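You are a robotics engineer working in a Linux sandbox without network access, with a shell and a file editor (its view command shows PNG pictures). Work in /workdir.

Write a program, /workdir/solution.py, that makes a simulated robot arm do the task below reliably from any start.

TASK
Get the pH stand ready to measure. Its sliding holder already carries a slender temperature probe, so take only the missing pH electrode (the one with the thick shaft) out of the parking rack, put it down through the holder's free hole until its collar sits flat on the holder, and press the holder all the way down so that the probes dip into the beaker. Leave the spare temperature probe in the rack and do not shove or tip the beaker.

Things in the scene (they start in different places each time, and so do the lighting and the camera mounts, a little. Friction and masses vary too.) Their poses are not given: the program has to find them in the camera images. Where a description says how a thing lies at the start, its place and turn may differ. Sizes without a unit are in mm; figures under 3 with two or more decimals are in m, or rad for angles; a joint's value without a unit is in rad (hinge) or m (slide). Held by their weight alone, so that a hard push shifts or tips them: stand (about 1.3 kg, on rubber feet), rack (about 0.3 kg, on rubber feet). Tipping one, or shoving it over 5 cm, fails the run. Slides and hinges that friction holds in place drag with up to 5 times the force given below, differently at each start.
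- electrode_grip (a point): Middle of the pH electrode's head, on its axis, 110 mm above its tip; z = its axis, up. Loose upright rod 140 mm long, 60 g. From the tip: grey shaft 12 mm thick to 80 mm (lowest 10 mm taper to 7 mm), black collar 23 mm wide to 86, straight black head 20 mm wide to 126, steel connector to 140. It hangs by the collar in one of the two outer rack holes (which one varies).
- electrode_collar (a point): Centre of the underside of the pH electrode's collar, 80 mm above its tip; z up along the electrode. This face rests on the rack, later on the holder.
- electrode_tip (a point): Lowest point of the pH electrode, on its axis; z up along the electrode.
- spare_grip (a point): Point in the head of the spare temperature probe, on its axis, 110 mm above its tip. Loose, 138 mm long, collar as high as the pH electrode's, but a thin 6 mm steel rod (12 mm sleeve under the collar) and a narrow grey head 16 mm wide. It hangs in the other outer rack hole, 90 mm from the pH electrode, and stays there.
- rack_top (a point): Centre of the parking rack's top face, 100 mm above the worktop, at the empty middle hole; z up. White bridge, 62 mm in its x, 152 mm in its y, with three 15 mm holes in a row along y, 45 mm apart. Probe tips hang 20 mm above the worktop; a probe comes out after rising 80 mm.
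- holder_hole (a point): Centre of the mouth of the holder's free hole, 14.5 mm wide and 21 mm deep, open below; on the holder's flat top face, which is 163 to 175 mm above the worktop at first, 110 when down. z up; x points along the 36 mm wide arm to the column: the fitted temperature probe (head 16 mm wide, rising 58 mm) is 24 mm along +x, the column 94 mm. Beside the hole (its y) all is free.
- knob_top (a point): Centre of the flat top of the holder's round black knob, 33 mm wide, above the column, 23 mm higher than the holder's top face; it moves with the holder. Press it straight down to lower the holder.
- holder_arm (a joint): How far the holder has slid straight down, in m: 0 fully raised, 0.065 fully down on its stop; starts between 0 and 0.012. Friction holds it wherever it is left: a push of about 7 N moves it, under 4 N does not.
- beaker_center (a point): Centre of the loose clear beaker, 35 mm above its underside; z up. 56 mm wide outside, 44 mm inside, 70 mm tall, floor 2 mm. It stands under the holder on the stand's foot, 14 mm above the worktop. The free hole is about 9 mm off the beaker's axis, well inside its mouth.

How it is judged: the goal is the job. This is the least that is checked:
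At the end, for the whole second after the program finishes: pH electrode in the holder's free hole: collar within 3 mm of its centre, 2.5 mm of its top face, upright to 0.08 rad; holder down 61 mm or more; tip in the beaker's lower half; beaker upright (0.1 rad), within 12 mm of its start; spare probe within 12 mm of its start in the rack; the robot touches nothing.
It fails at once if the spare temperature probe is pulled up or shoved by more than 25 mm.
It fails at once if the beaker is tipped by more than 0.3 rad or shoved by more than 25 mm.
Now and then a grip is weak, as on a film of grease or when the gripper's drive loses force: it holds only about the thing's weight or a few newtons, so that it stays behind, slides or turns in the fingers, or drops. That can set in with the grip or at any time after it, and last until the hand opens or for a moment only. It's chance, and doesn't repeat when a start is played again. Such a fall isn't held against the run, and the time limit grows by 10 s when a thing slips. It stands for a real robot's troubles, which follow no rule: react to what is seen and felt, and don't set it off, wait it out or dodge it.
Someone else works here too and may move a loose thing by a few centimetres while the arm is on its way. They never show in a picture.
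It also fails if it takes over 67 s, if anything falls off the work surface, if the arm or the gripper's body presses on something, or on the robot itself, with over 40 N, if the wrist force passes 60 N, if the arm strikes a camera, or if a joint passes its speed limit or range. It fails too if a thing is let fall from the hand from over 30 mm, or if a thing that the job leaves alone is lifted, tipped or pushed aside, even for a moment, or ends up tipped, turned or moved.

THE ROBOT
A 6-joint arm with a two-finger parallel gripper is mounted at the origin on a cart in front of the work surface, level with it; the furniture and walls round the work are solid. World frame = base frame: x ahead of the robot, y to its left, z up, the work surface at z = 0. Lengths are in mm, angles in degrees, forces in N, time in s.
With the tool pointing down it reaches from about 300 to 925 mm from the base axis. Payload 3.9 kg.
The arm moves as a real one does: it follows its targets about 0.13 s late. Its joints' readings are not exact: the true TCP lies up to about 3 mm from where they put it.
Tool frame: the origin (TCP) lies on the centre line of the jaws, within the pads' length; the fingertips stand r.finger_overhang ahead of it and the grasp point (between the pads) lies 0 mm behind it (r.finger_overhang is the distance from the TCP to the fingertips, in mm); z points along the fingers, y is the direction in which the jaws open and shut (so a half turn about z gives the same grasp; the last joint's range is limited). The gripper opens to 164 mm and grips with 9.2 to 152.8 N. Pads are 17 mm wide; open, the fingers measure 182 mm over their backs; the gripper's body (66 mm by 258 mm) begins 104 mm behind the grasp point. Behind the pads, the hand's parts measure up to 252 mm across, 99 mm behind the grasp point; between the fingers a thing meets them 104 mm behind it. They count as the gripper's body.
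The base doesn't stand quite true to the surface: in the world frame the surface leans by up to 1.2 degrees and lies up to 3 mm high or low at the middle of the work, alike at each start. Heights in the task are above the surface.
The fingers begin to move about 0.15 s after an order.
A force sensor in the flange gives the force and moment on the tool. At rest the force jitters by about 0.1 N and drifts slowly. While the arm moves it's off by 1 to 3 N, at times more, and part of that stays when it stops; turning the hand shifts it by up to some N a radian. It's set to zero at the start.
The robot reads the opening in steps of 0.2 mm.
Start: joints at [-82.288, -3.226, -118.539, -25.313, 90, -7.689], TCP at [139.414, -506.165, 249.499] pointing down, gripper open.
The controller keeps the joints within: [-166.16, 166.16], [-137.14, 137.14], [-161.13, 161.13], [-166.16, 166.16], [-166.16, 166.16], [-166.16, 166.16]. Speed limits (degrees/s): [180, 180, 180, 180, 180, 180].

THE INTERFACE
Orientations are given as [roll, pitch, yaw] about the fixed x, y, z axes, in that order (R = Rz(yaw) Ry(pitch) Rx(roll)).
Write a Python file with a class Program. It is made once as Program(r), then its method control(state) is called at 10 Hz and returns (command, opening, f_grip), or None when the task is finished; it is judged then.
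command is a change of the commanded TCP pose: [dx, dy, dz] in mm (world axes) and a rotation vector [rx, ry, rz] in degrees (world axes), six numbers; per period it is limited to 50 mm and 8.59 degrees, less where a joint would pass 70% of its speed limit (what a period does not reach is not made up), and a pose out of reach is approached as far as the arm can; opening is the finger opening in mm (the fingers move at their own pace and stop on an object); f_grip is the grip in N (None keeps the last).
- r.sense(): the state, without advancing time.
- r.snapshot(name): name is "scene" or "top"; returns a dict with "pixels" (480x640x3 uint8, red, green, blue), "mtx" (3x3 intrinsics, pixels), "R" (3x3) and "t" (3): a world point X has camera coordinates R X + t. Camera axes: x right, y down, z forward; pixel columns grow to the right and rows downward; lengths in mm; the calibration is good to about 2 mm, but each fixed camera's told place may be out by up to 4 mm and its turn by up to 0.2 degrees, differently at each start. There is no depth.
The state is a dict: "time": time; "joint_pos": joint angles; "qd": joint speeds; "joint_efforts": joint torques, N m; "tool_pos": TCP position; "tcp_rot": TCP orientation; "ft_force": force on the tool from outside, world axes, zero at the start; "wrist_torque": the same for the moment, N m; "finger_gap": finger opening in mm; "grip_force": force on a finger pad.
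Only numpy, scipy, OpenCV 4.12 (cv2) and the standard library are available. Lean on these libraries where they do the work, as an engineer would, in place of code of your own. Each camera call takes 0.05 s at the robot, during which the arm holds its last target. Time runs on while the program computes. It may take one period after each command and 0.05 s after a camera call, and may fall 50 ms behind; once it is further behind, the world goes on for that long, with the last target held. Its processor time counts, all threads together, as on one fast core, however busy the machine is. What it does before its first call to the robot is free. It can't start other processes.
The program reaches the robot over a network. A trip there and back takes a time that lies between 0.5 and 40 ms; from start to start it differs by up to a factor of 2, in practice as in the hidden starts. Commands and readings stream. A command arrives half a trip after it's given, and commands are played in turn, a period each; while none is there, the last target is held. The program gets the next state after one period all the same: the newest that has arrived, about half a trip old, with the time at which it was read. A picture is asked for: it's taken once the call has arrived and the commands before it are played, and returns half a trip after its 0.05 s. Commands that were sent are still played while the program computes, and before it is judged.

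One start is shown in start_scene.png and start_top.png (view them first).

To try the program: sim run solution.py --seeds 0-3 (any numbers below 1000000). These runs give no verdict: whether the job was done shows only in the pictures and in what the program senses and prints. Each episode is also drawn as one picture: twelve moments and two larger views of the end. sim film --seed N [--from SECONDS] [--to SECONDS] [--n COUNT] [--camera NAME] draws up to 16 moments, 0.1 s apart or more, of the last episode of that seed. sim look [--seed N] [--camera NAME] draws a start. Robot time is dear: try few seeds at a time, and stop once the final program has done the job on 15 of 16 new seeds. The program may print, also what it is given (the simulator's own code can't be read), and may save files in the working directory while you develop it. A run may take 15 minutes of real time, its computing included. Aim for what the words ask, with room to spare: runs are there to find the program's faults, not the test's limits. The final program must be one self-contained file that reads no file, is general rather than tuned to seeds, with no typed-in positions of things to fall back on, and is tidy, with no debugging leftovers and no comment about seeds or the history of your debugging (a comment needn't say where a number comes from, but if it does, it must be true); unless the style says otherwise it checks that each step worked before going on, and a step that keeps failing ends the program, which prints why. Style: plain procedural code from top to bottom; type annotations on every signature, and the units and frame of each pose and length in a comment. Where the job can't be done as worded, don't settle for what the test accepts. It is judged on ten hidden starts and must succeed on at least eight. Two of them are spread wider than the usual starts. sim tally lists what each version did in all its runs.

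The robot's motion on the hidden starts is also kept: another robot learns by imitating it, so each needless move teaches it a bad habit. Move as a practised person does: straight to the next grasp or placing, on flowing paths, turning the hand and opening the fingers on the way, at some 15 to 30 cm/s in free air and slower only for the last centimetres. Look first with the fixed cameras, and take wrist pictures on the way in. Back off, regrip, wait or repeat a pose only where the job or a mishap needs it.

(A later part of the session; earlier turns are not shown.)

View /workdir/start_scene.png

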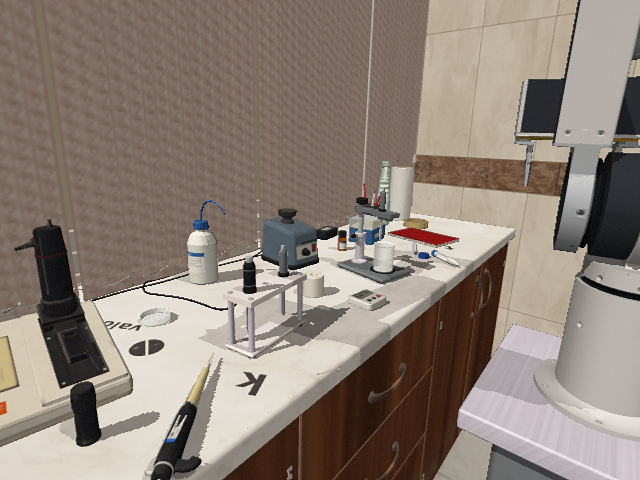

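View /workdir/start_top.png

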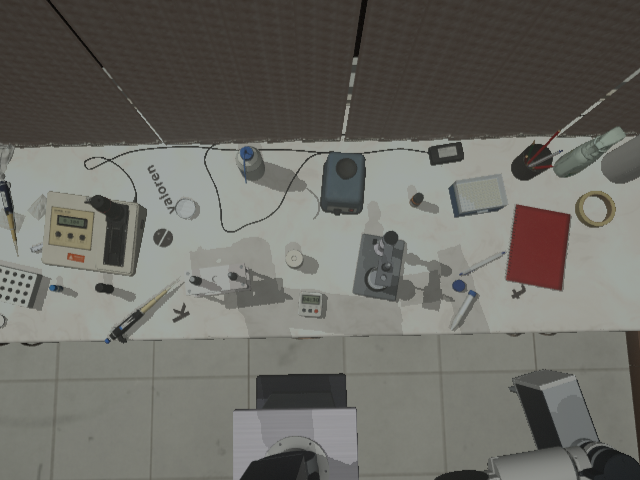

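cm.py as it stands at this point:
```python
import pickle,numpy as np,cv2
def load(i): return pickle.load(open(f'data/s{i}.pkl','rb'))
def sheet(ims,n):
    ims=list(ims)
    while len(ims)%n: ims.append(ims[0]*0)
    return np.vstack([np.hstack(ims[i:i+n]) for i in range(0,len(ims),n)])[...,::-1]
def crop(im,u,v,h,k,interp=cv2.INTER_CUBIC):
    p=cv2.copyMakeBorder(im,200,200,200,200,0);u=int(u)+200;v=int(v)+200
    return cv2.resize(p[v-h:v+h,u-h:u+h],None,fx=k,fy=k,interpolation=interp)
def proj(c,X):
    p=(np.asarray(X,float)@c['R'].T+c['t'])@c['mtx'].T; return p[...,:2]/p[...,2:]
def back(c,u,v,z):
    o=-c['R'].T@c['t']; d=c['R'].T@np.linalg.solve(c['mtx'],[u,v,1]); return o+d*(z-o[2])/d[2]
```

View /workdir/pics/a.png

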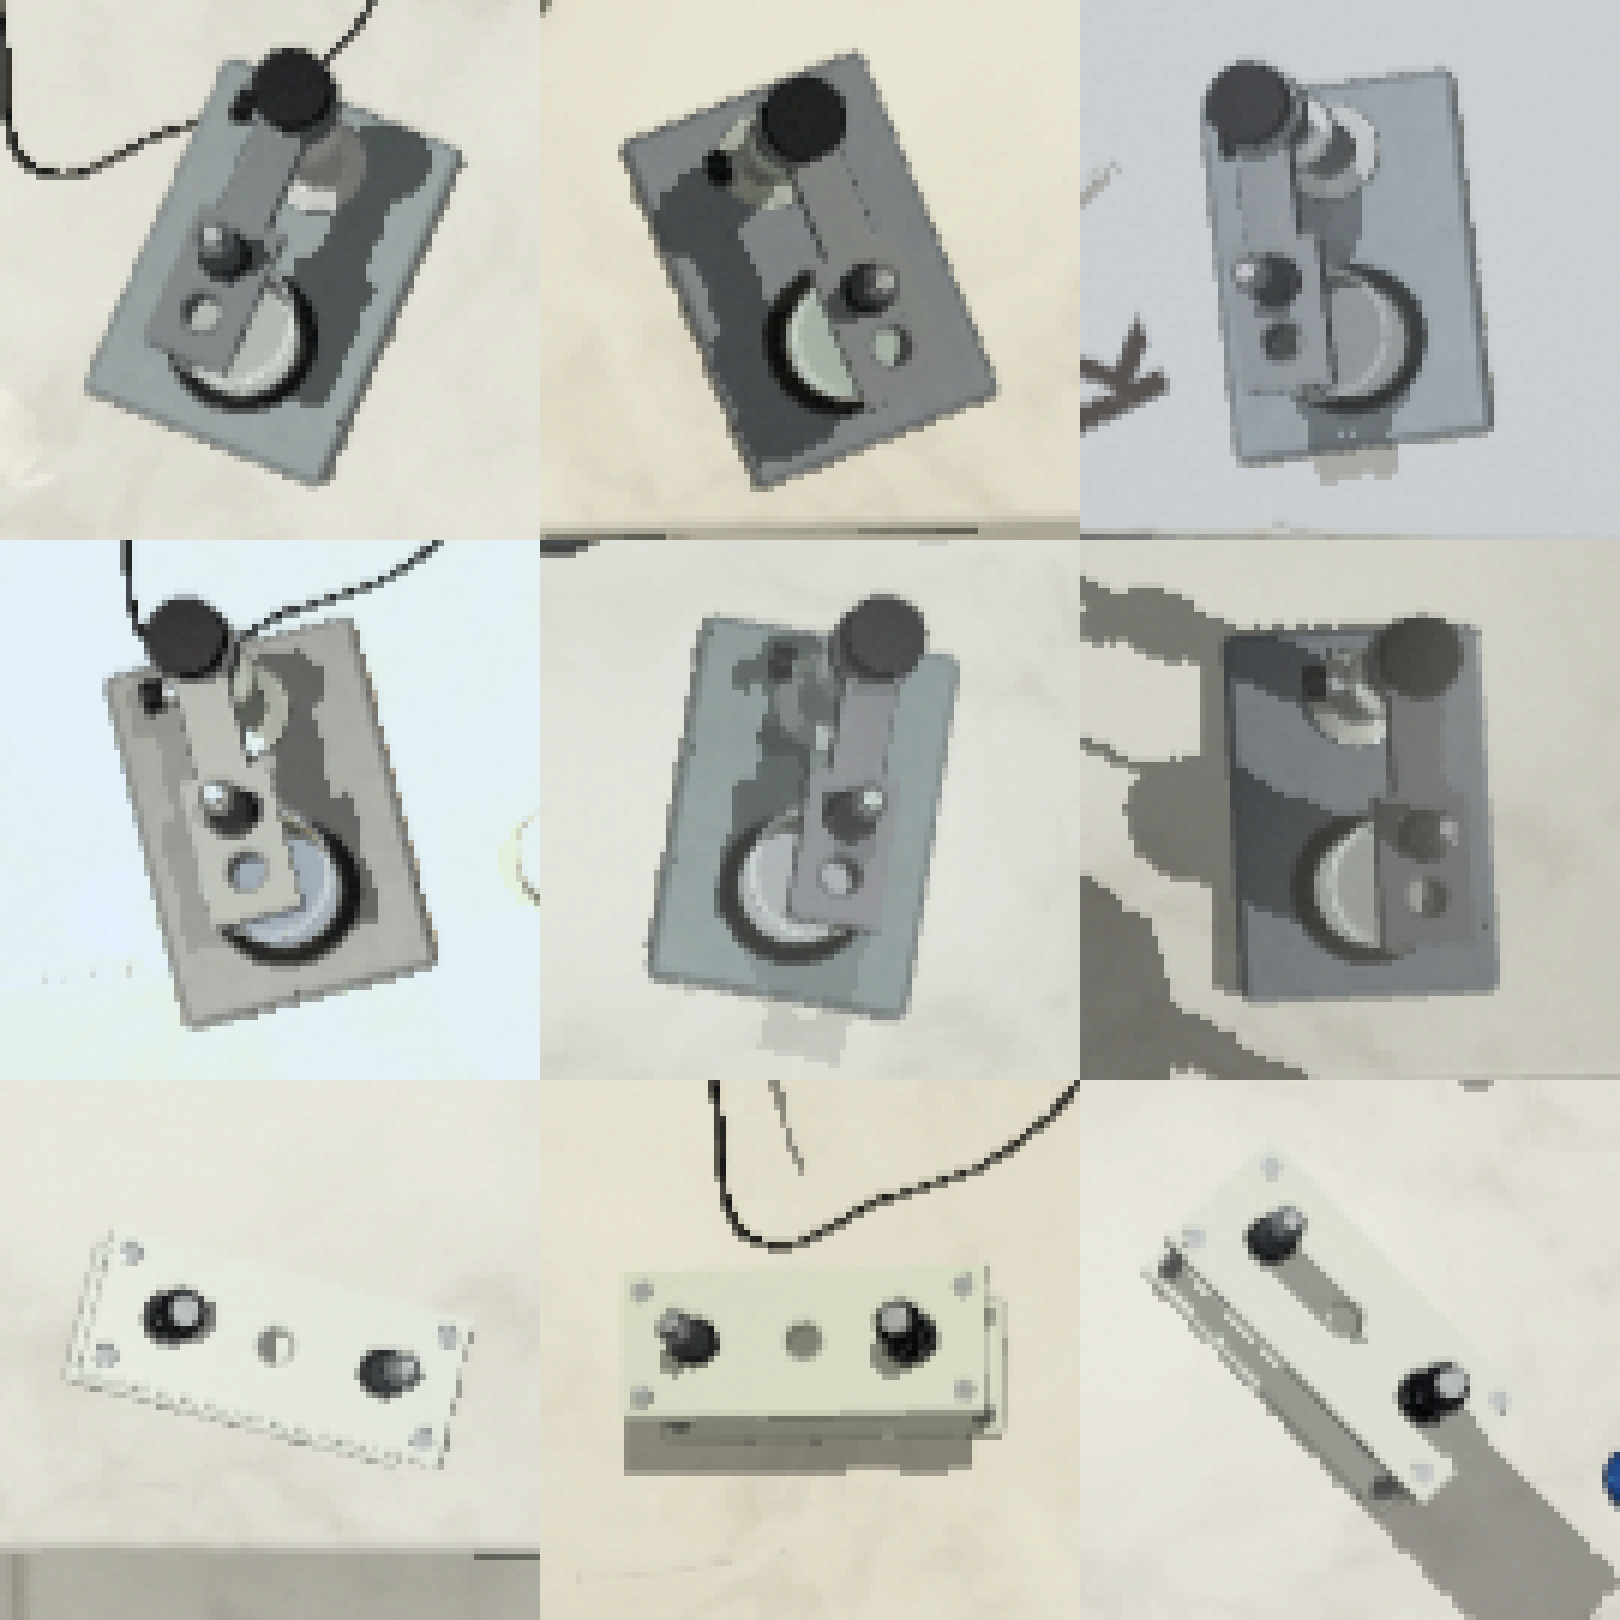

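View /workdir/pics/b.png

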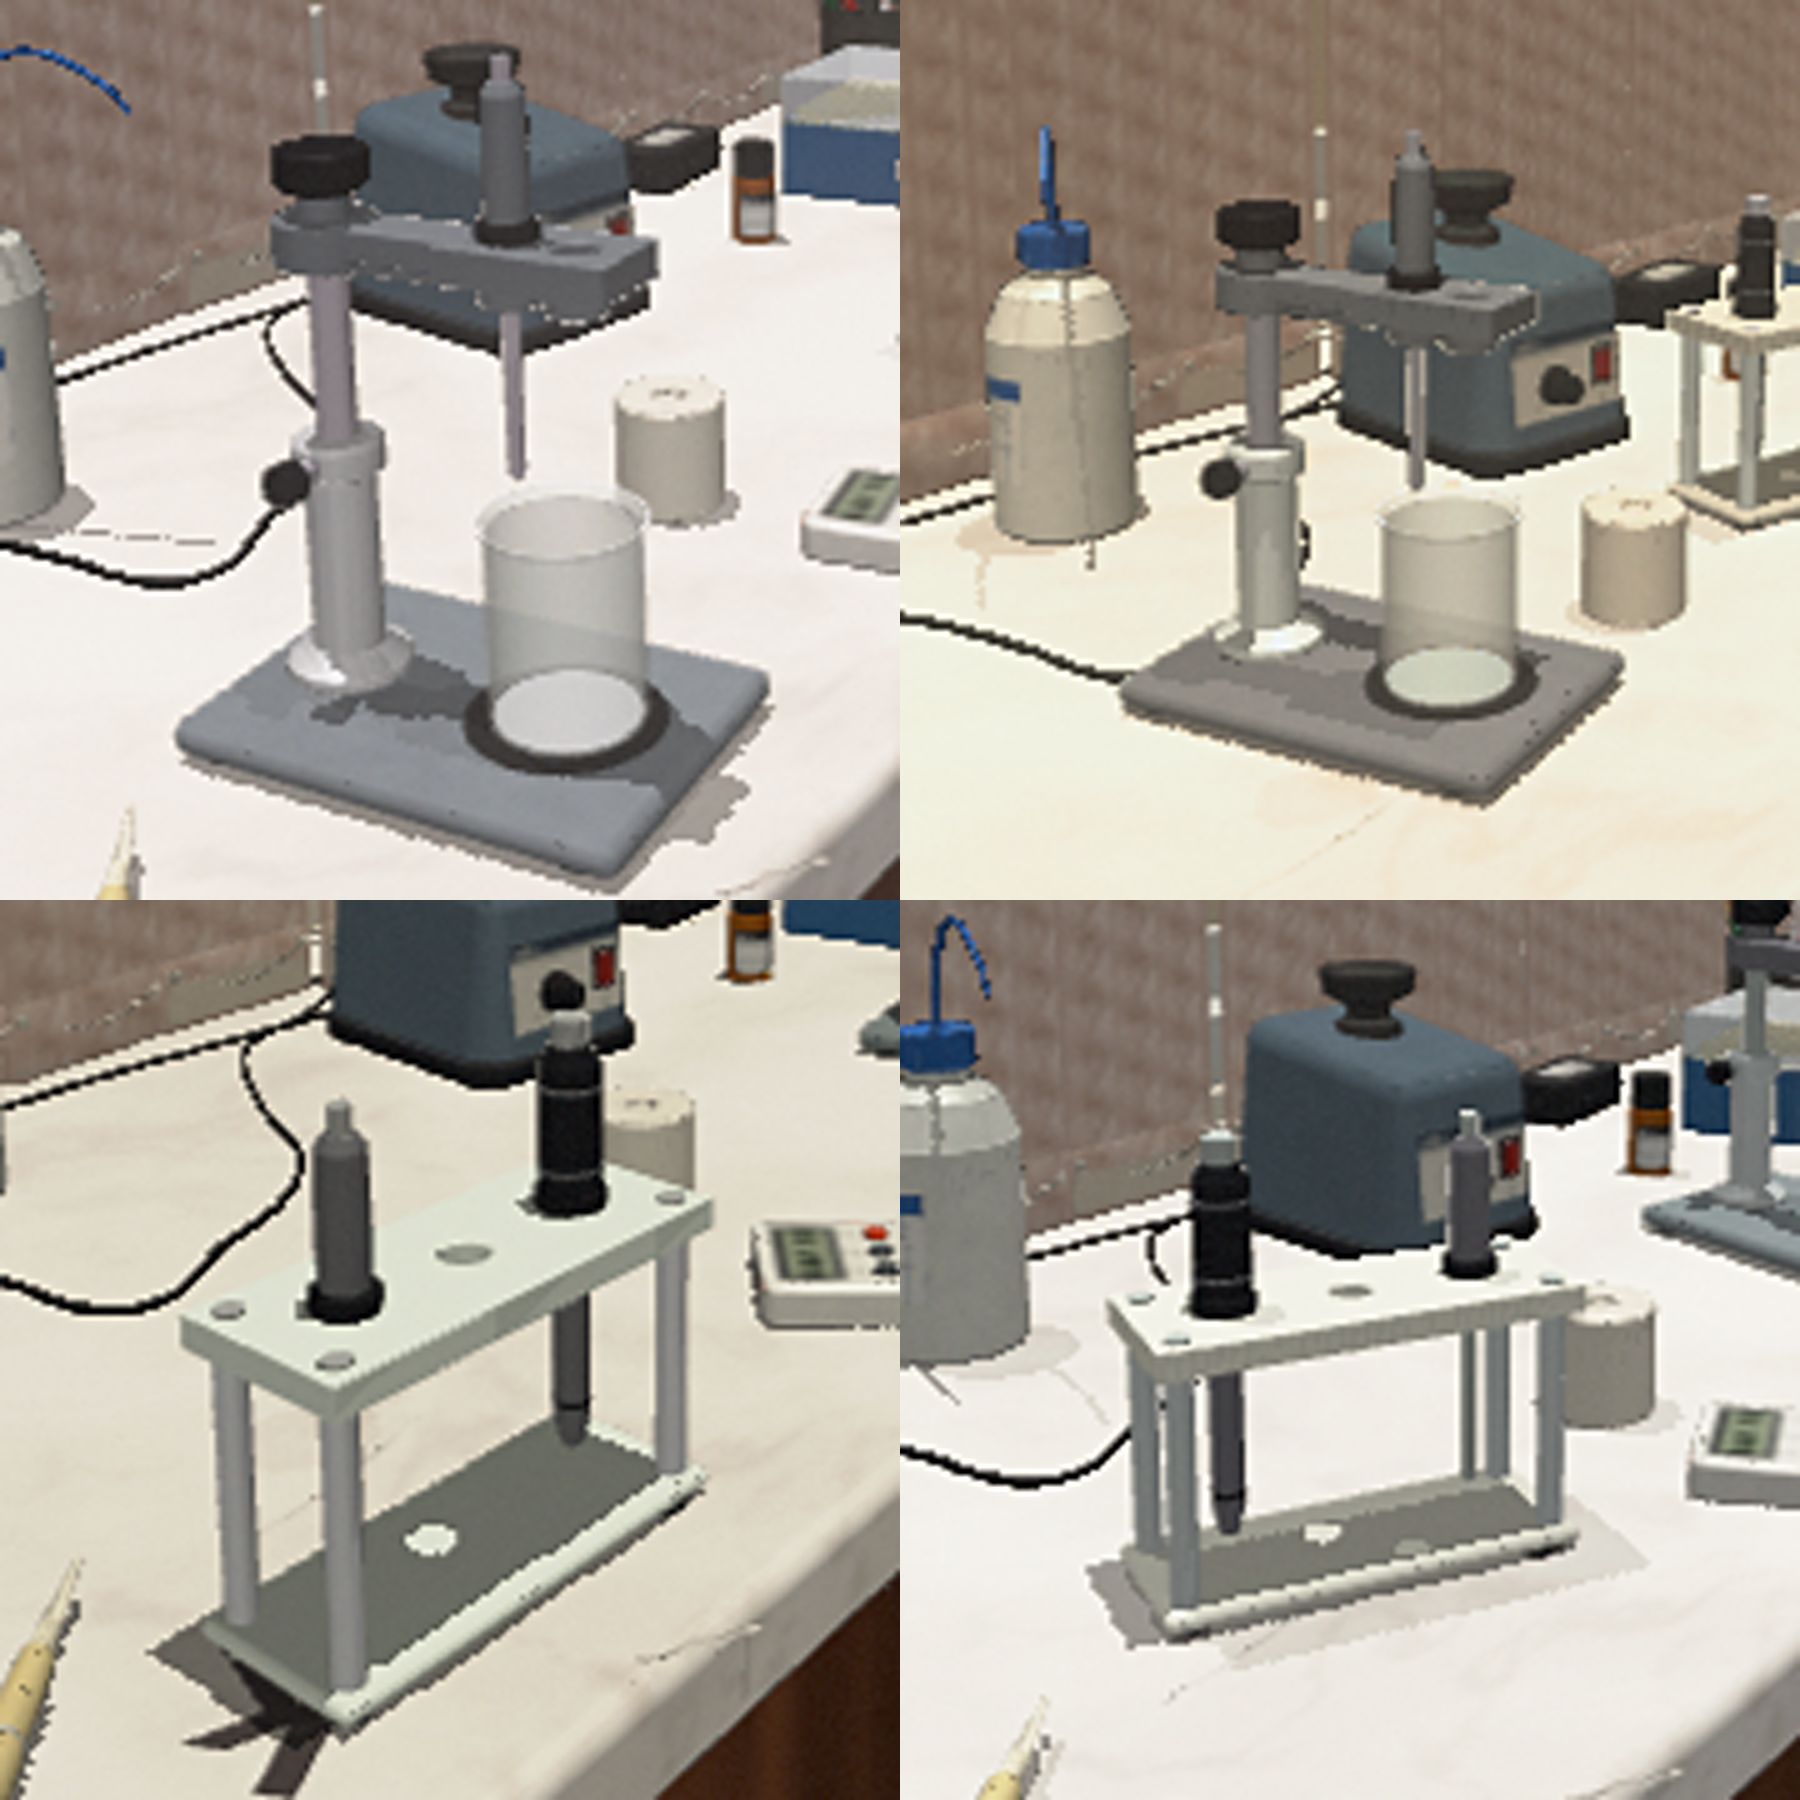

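```bash
cd /workdir; cat > grab2.py <<'E'
import numpy as np, pickle
from scipy.spatial.transform import Rotation as Ro
class Program:
    def __init__(s,r):
        s.r=r; s.g=s.run()
    def control(s,st):
        s.st=st; return next(s.g,None)
    def run(s):
        r=s.r; p=s.st['tool_pos'].copy(); R=Ro.from_euler('xyz',s.st['tcp_rot'],degrees=True); out=[]
        for q,yaw,o in [((480,-220,290),0,50),((560,-100,280),20,50),((500,200,280),-15,50),((330,330,200),0,20)]:
            R1=Ro.from_euler('xyz',[180,0,yaw],degrees=True); d=np.array(q)-p; w=(R1*R.inv()).as_rotvec(degrees=True)
            n=int(np.linalg.norm(d)/22)+4; u=np.linspace(0,1,n+1); u=np.diff(u*u*(3-2*u))
            for k in u:
                yield np.r_[d*k,w*k],o,30
                if not out: print(round(s.st['time'],2),s.st['tool_pos'].round(1),s.st['ft_force'].round(2),s.st['finger_gap'])
            p=np.array(q,float);R=R1
            for k in range(5):
                yield np.zeros(6),o,30
                print(round(s.st['time'],2),(s.st['tool_pos']-p).round(2),s.st['tcp_rot'].round(2),s.st['ft_force'].round(2),s.st['finger_gap'])
            out.append({'st':s.st,'scene':r.snapshot('scene'),'top':r.snapshot('top')})
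        h=int(abs(out[0]['top']['t'][0])*1e6)%100000
        pickle.dump(out,open(f'data/h_{h}.pkl','wb'));print('ID',h)
E
sim run grab2.py --seeds 0-1 | head -70
cat > v3.py <<'E'
from cm import *
H=pickle.load(open('data/h_66714.pkl','rb'))
cv2.imwrite('pics/a.png',sheet([h[c]['pixels'] for h in H for c in('scene','top')],2))
E
python3 v3.py
```

View /workdir/pics/a.png

```text
seed 0: ran (10.45 s)
  peaks (forces smoothed over 0.04 s; joint_speed as a share of its limit): {'wrist_N': 1.41, 'joint_speed': 0.33}
  printed:
    0.08 [ 139.3 -505.8  249.1] [-0.18 -0.42 -0.05] 164.052
    0.18 [ 140.3 -505.4  249.7] [-1.13 -0.19  0.39] 163.40099999999998
    0.28 [ 143.7 -502.7  250.4] [-1.15 -1.86 -0.3 ] 152.551
    0.38 [ 150.2 -497.3  251. ] [-1.94 -0.61  0.14] 138.22899999999998
    0.48 [ 159.4 -489.6  252. ] [-1.33 -0.7  -0.52] 123.25599999999999
    0.58 [ 171.1 -479.8  253.4] [-3.31 -0.17 -0.99] 108.5
    0.68 [ 185.  -468.2  255.1] [-3.54  0.02 -0.19] 93.527
    0.78 [ 200.9 -455.1  257. ] [-3.81  0.19  0.05] 78.554
    0.88 [ 218.3 -440.5  259.1] [-4.04 -0.88 -0.58] 63.797999999999995
    0.98 [ 237.1 -424.8  261.4] [-4.11 -0.69 -0.92] 52.297
    1.08 [ 256.8 -408.3  263.8] [-4.56  0.31 -0.02] 50.344
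    1.18 [ 277.4 -391.   266.2] [-4.47 -0.88  0.2 ] 50.126999999999995
    1.28 [ 297.9 -372.7  267.6] [-6.34 -0.48 -0.42] 49.91
    1.38 [ 318.9 -354.9  270. ] [-5.4   0.36 -0.27] 49.91
    1.48 [ 339.9 -337.3  273. ] [-6.37 -1.03  0.31] 49.91
    1.58 [ 360.4 -320.   275.7] [-6.5  -0.81  0.11] 49.91
    1.68 [ 380.2 -303.3  278.2] [-7.69 -1.89 -0.31] 49.91
    1.78 [ 399.  -287.4  280.4] [-9.13 -1.82 -0.22] 49.91
    1.88 [ 416.5 -272.7  282.6] [-7.53 -2.84 -0.42] 49.91
    1.98 [ 432.4 -259.2  284.5] [-7.97 -3.32 -0.34] 49.91
    2.08 [ 446.4 -247.4  286.1] [-8.55 -3.44 -0.09] 49.91
    2.18 [ 458.3 -237.4  287.6] [-9.12 -3.17 -0.14] 49.91
    2.28 [ 467.9 -229.7  288.9] [-8.17 -2.97  0.1 ] 49.91
    2.38 [ 474.7 -224.4  289.8] [-8.92 -3.94 -0.7 ] 49.91
    2.48 [-1.7  -1.56  0.18] [ 1.7999e+02 -5.0000e-02 -3.4000e-01] [-8.92 -4.4  -0.46] 49.91
    2.58 [-0.43 -0.63  0.33] [ 1.7999e+02 -5.0000e-02 -8.0000e-02] [-8.75 -4.41 -0.21] 49.91
    2.68 [-0.14 -0.5   0.4 ] [ 1.7999e+02 -6.0000e-02 -3.0000e-02] [-9.14 -4.81 -0.33] 49.91
    2.78 [-0.08 -0.46  0.41] [ 1.7999e+02 -5.0000e-02 -1.0000e-02] [-8.87 -4.69 -0.76] 49.91
    2.88 [-0.03 -0.45  0.44] [ 1.7999e+02 -6.0000e-02 -1.0000e-02] [-9.27 -4.77 -0.32] 49.91
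    4.14 [-1.91 -3.    0.52] [-1.7998e+02 -5.0000e-02  1.9530e+01] [-9.53 -6.84 -0.44] 49.91
    4.24 [-0.43 -0.82  0.36] [-1.7998e+02 -6.0000e-02  1.9890e+01] [-9.73 -7.27  0.17] 49.91
    4.34 [-0.04 -0.49  0.48] [-1.7999e+02 -7.0000e-02  1.9960e+01] [-9.95 -7.51 -0.56] 49.91
    4.44 [ 0.05 -0.45  0.53] [-1.800e+02 -8.000e-02  1.998e+01] [-9.85 -7.62 -0.55] 49.91
    4.54 [ 0.05 -0.43  0.47] [-1.7999e+02 -8.0000e-02  1.9980e+01] [-10.2   -7.59  -0.51] 49.91
    6.51 [ 0.16 -2.9   0.38] [-1.7998e+02 -5.0000e-02 -1.4610e+01] [-8.96 -2.33 -0.25] 49.91
    6.61 [-0.08 -0.97  0.37] [ 1.800e+02 -6.000e-02 -1.488e+01] [-7.93 -2.43 -0.46] 49.91
    6.71 [-0.03 -0.61  0.42] [ 1.7999e+02 -6.0000e-02 -1.4970e+01] [-8.12 -2.56 -0.4 ] 49.91
    6.81 [ 0.05 -0.55  0.44] [ 1.7999e+02 -7.0000e-02 -1.5000e+01] [-7.91 -2.9  -0.4 ] 49.91
    6.91 [ 0.07 -0.5   0.44] [ 1.7999e+02 -6.0000e-02 -1.5010e+01] [-8.3  -2.48 -0.42] 49.91
    8.57 [ 2.18 -2.01  1.78] [-1.8e+02 -9.0e-02 -1.8e-01] [-9.67 -4.19 -0.86] 19.964
    8.68 [ 0.59 -0.75  0.92] [-1.8e+02 -8.0e-02 -4.0e-02] [-9.29 -4.64 -0.46] 19.964
    8.78 [ 0.3  -0.48  0.71] [-1.8e+02 -9.0e-02 -2.0e-02] [-8.41 -4.67 -0.26] 19.964
    8.88 [ 0.24 -0.42  0.63] [ 1.8e+02 -8.0e-02 -1.0e-02] [-8.89 -4.79 -0.37] 19.964
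    8.97 [ 0.19 -0.47  0.5 ] [ 1.7999e+02 -7.0000e-02 -1.0000e-02] [-8.79 -5.   -0.12] 19.964
    ID 66714
seed 1: ran (10.54 s)
  peaks (forces smoothed over 0.04 s; joint_speed as a share of its limit): {'wrist_N': 1.42, 'joint_speed': 0.33}
  printed:
    0.08 [ 139.4 -505.7  249. ] [-0.13  0.14 -0.38] 164.052
    0.18 [ 140.1 -505.5  249.7] [-0.54 -0.14 -0.02] 163.83499999999998
    0.28 [ 143.3 -503.1  250.3] [-0.56 -0.23 -0.  ] 153.636
    0.38 [ 149.5 -497.8  250.9] [-1.   -0.92 -0.59] 139.314
    0.48 [ 158.5 -490.3  252. ] [-0.08  0.26  0.01] 124.55799999999999
    0.58 [ 170.  -480.7  253.3] [-0.06  1.03 -0.02] 109.80199999999999
    0.68 [ 183.8 -469.2  254.9] [ 0.04  0.7  -0.86] 94.829
    0.78 [ 199.5 -456.2  256.9] [ 0.2   0.8  -0.58] 79.856
    0.88 [ 216.8 -441.7  258.9] [ 0.29  1.05 -0.31] 65.1
    0.98 [ 235.4 -426.2  261.2] [1.14 1.05 0.  ] 52.731
    1.08 [ 255.2 -409.6  263.6] [0.6  1.81 0.5 ] 50.344
    1.18 [ 275.6 -392.5  266. ] [0.62 1.96 0.23] 50.126999999999995
    1.28 [ 296.2 -374.2  267.5] [ 1.85  3.27 -0.03] 49.91
    1.38 [ 317.2 -356.4  269.8] [2.78 3.78 0.47] 49.91
    1.48 [ 338.1 -338.7  272.8] [2.53 3.83 0.83] 49.91
    1.58 [ 358.7 -321.4  275.6] [ 1.85  4.87 -0.82] 49.91
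    1.68 [ 378.6 -304.6  278. ] [ 1.81  4.61 -0.13] 49.91
    1.78 [ 397.5 -288.7  280.3] [1.74 5.5  0.35] 49.91
    1.88 [ 415.1 -273.9  282.4] [2.03 6.1  1.06] 49.91
```

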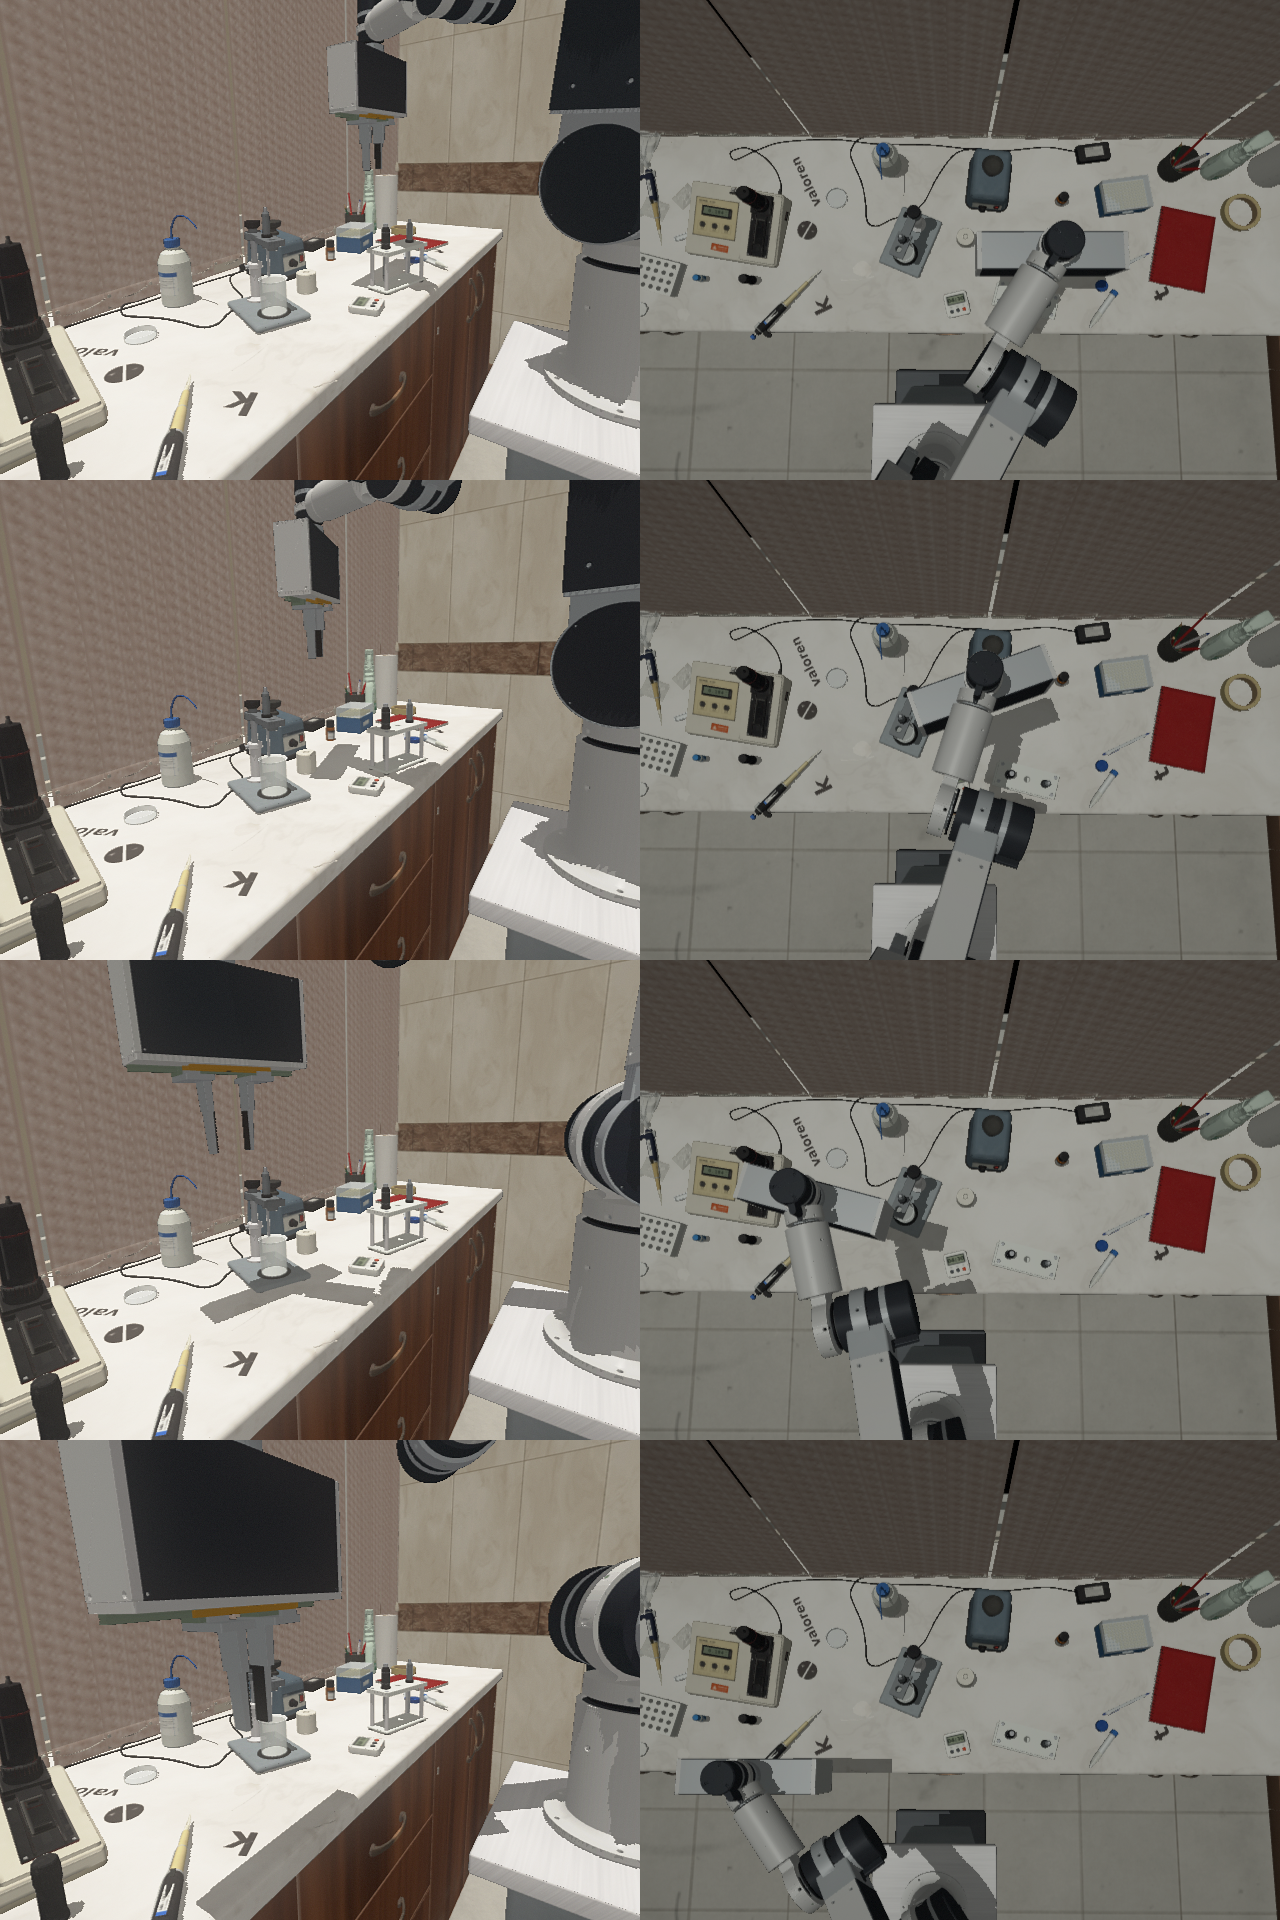

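```bash
cd /workdir; ls . data; cat > v4.py <<'E'
from cm import *
from scipy.spatial.transform import Rotation as Ro
import itertools
H=pickle.load(open('data/h_66714.pkl','rb'))
ims=[]
for h,c,hh,k in [(H[3],'scene',160,2.5),(H[2],'scene',125,3.2),(H[0],'scene',80,5),(H[0],'top',100,4),(H[1],'top',100,4),(H[2],'top',100,4)]:
    R=Ro.from_euler('xyz',h['st']['tcp_rot'],degrees=True);p=h['st']['tool_pos']
    u,v=proj(h[c],p+R.apply([0,0,110])).astype(int)
    im=np.clip(crop(h[c]['pixels'],u,v,hh,k)*1.4,0,255).astype(np.uint8)
    for x,y,z in list(itertools.product((-33,33),(-129,129),(104,200,220,240)))+[(0,0,-11),(0,0,0)]:
        q=(proj(h[c],p+R.apply([x,y,-z]))-[u-hh,v-hh]+.5)*k-.5
        cv2.circle(im,tuple(q.round().astype(int)),2,(255,0,0),-1)
    ims.append(im)
cv2.imwrite('pics/a.png',sheet(ims,2))
E
sed -i 's/R.apply(\[0,0,110\])/R.apply([0,0,-110])/' v4.py; python3 v4.py
```

View /workdir/pics/a.png

```text
.:
cm.py
coll.sh
data
grab.py
grab2.py
pics
start_scene.png
start_top.png
v1.py
v2.py
v3.py

data:
h_66714.pkl
h_77742.pkl
s0.pkl
s1.pkl
s10.pkl
s11.pkl
s12.pkl
s13.pkl
s14.pkl
s15.pkl
s16.pkl
s17.pkl
s18.pkl
s19.pkl
s2.pkl
s20.pkl
s21.pkl
s22.pkl
s23.pkl
s3.pkl
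s4.pkl
s5.pkl
s6.pkl
s7.pkl
s8.pkl
s9.pkl
```

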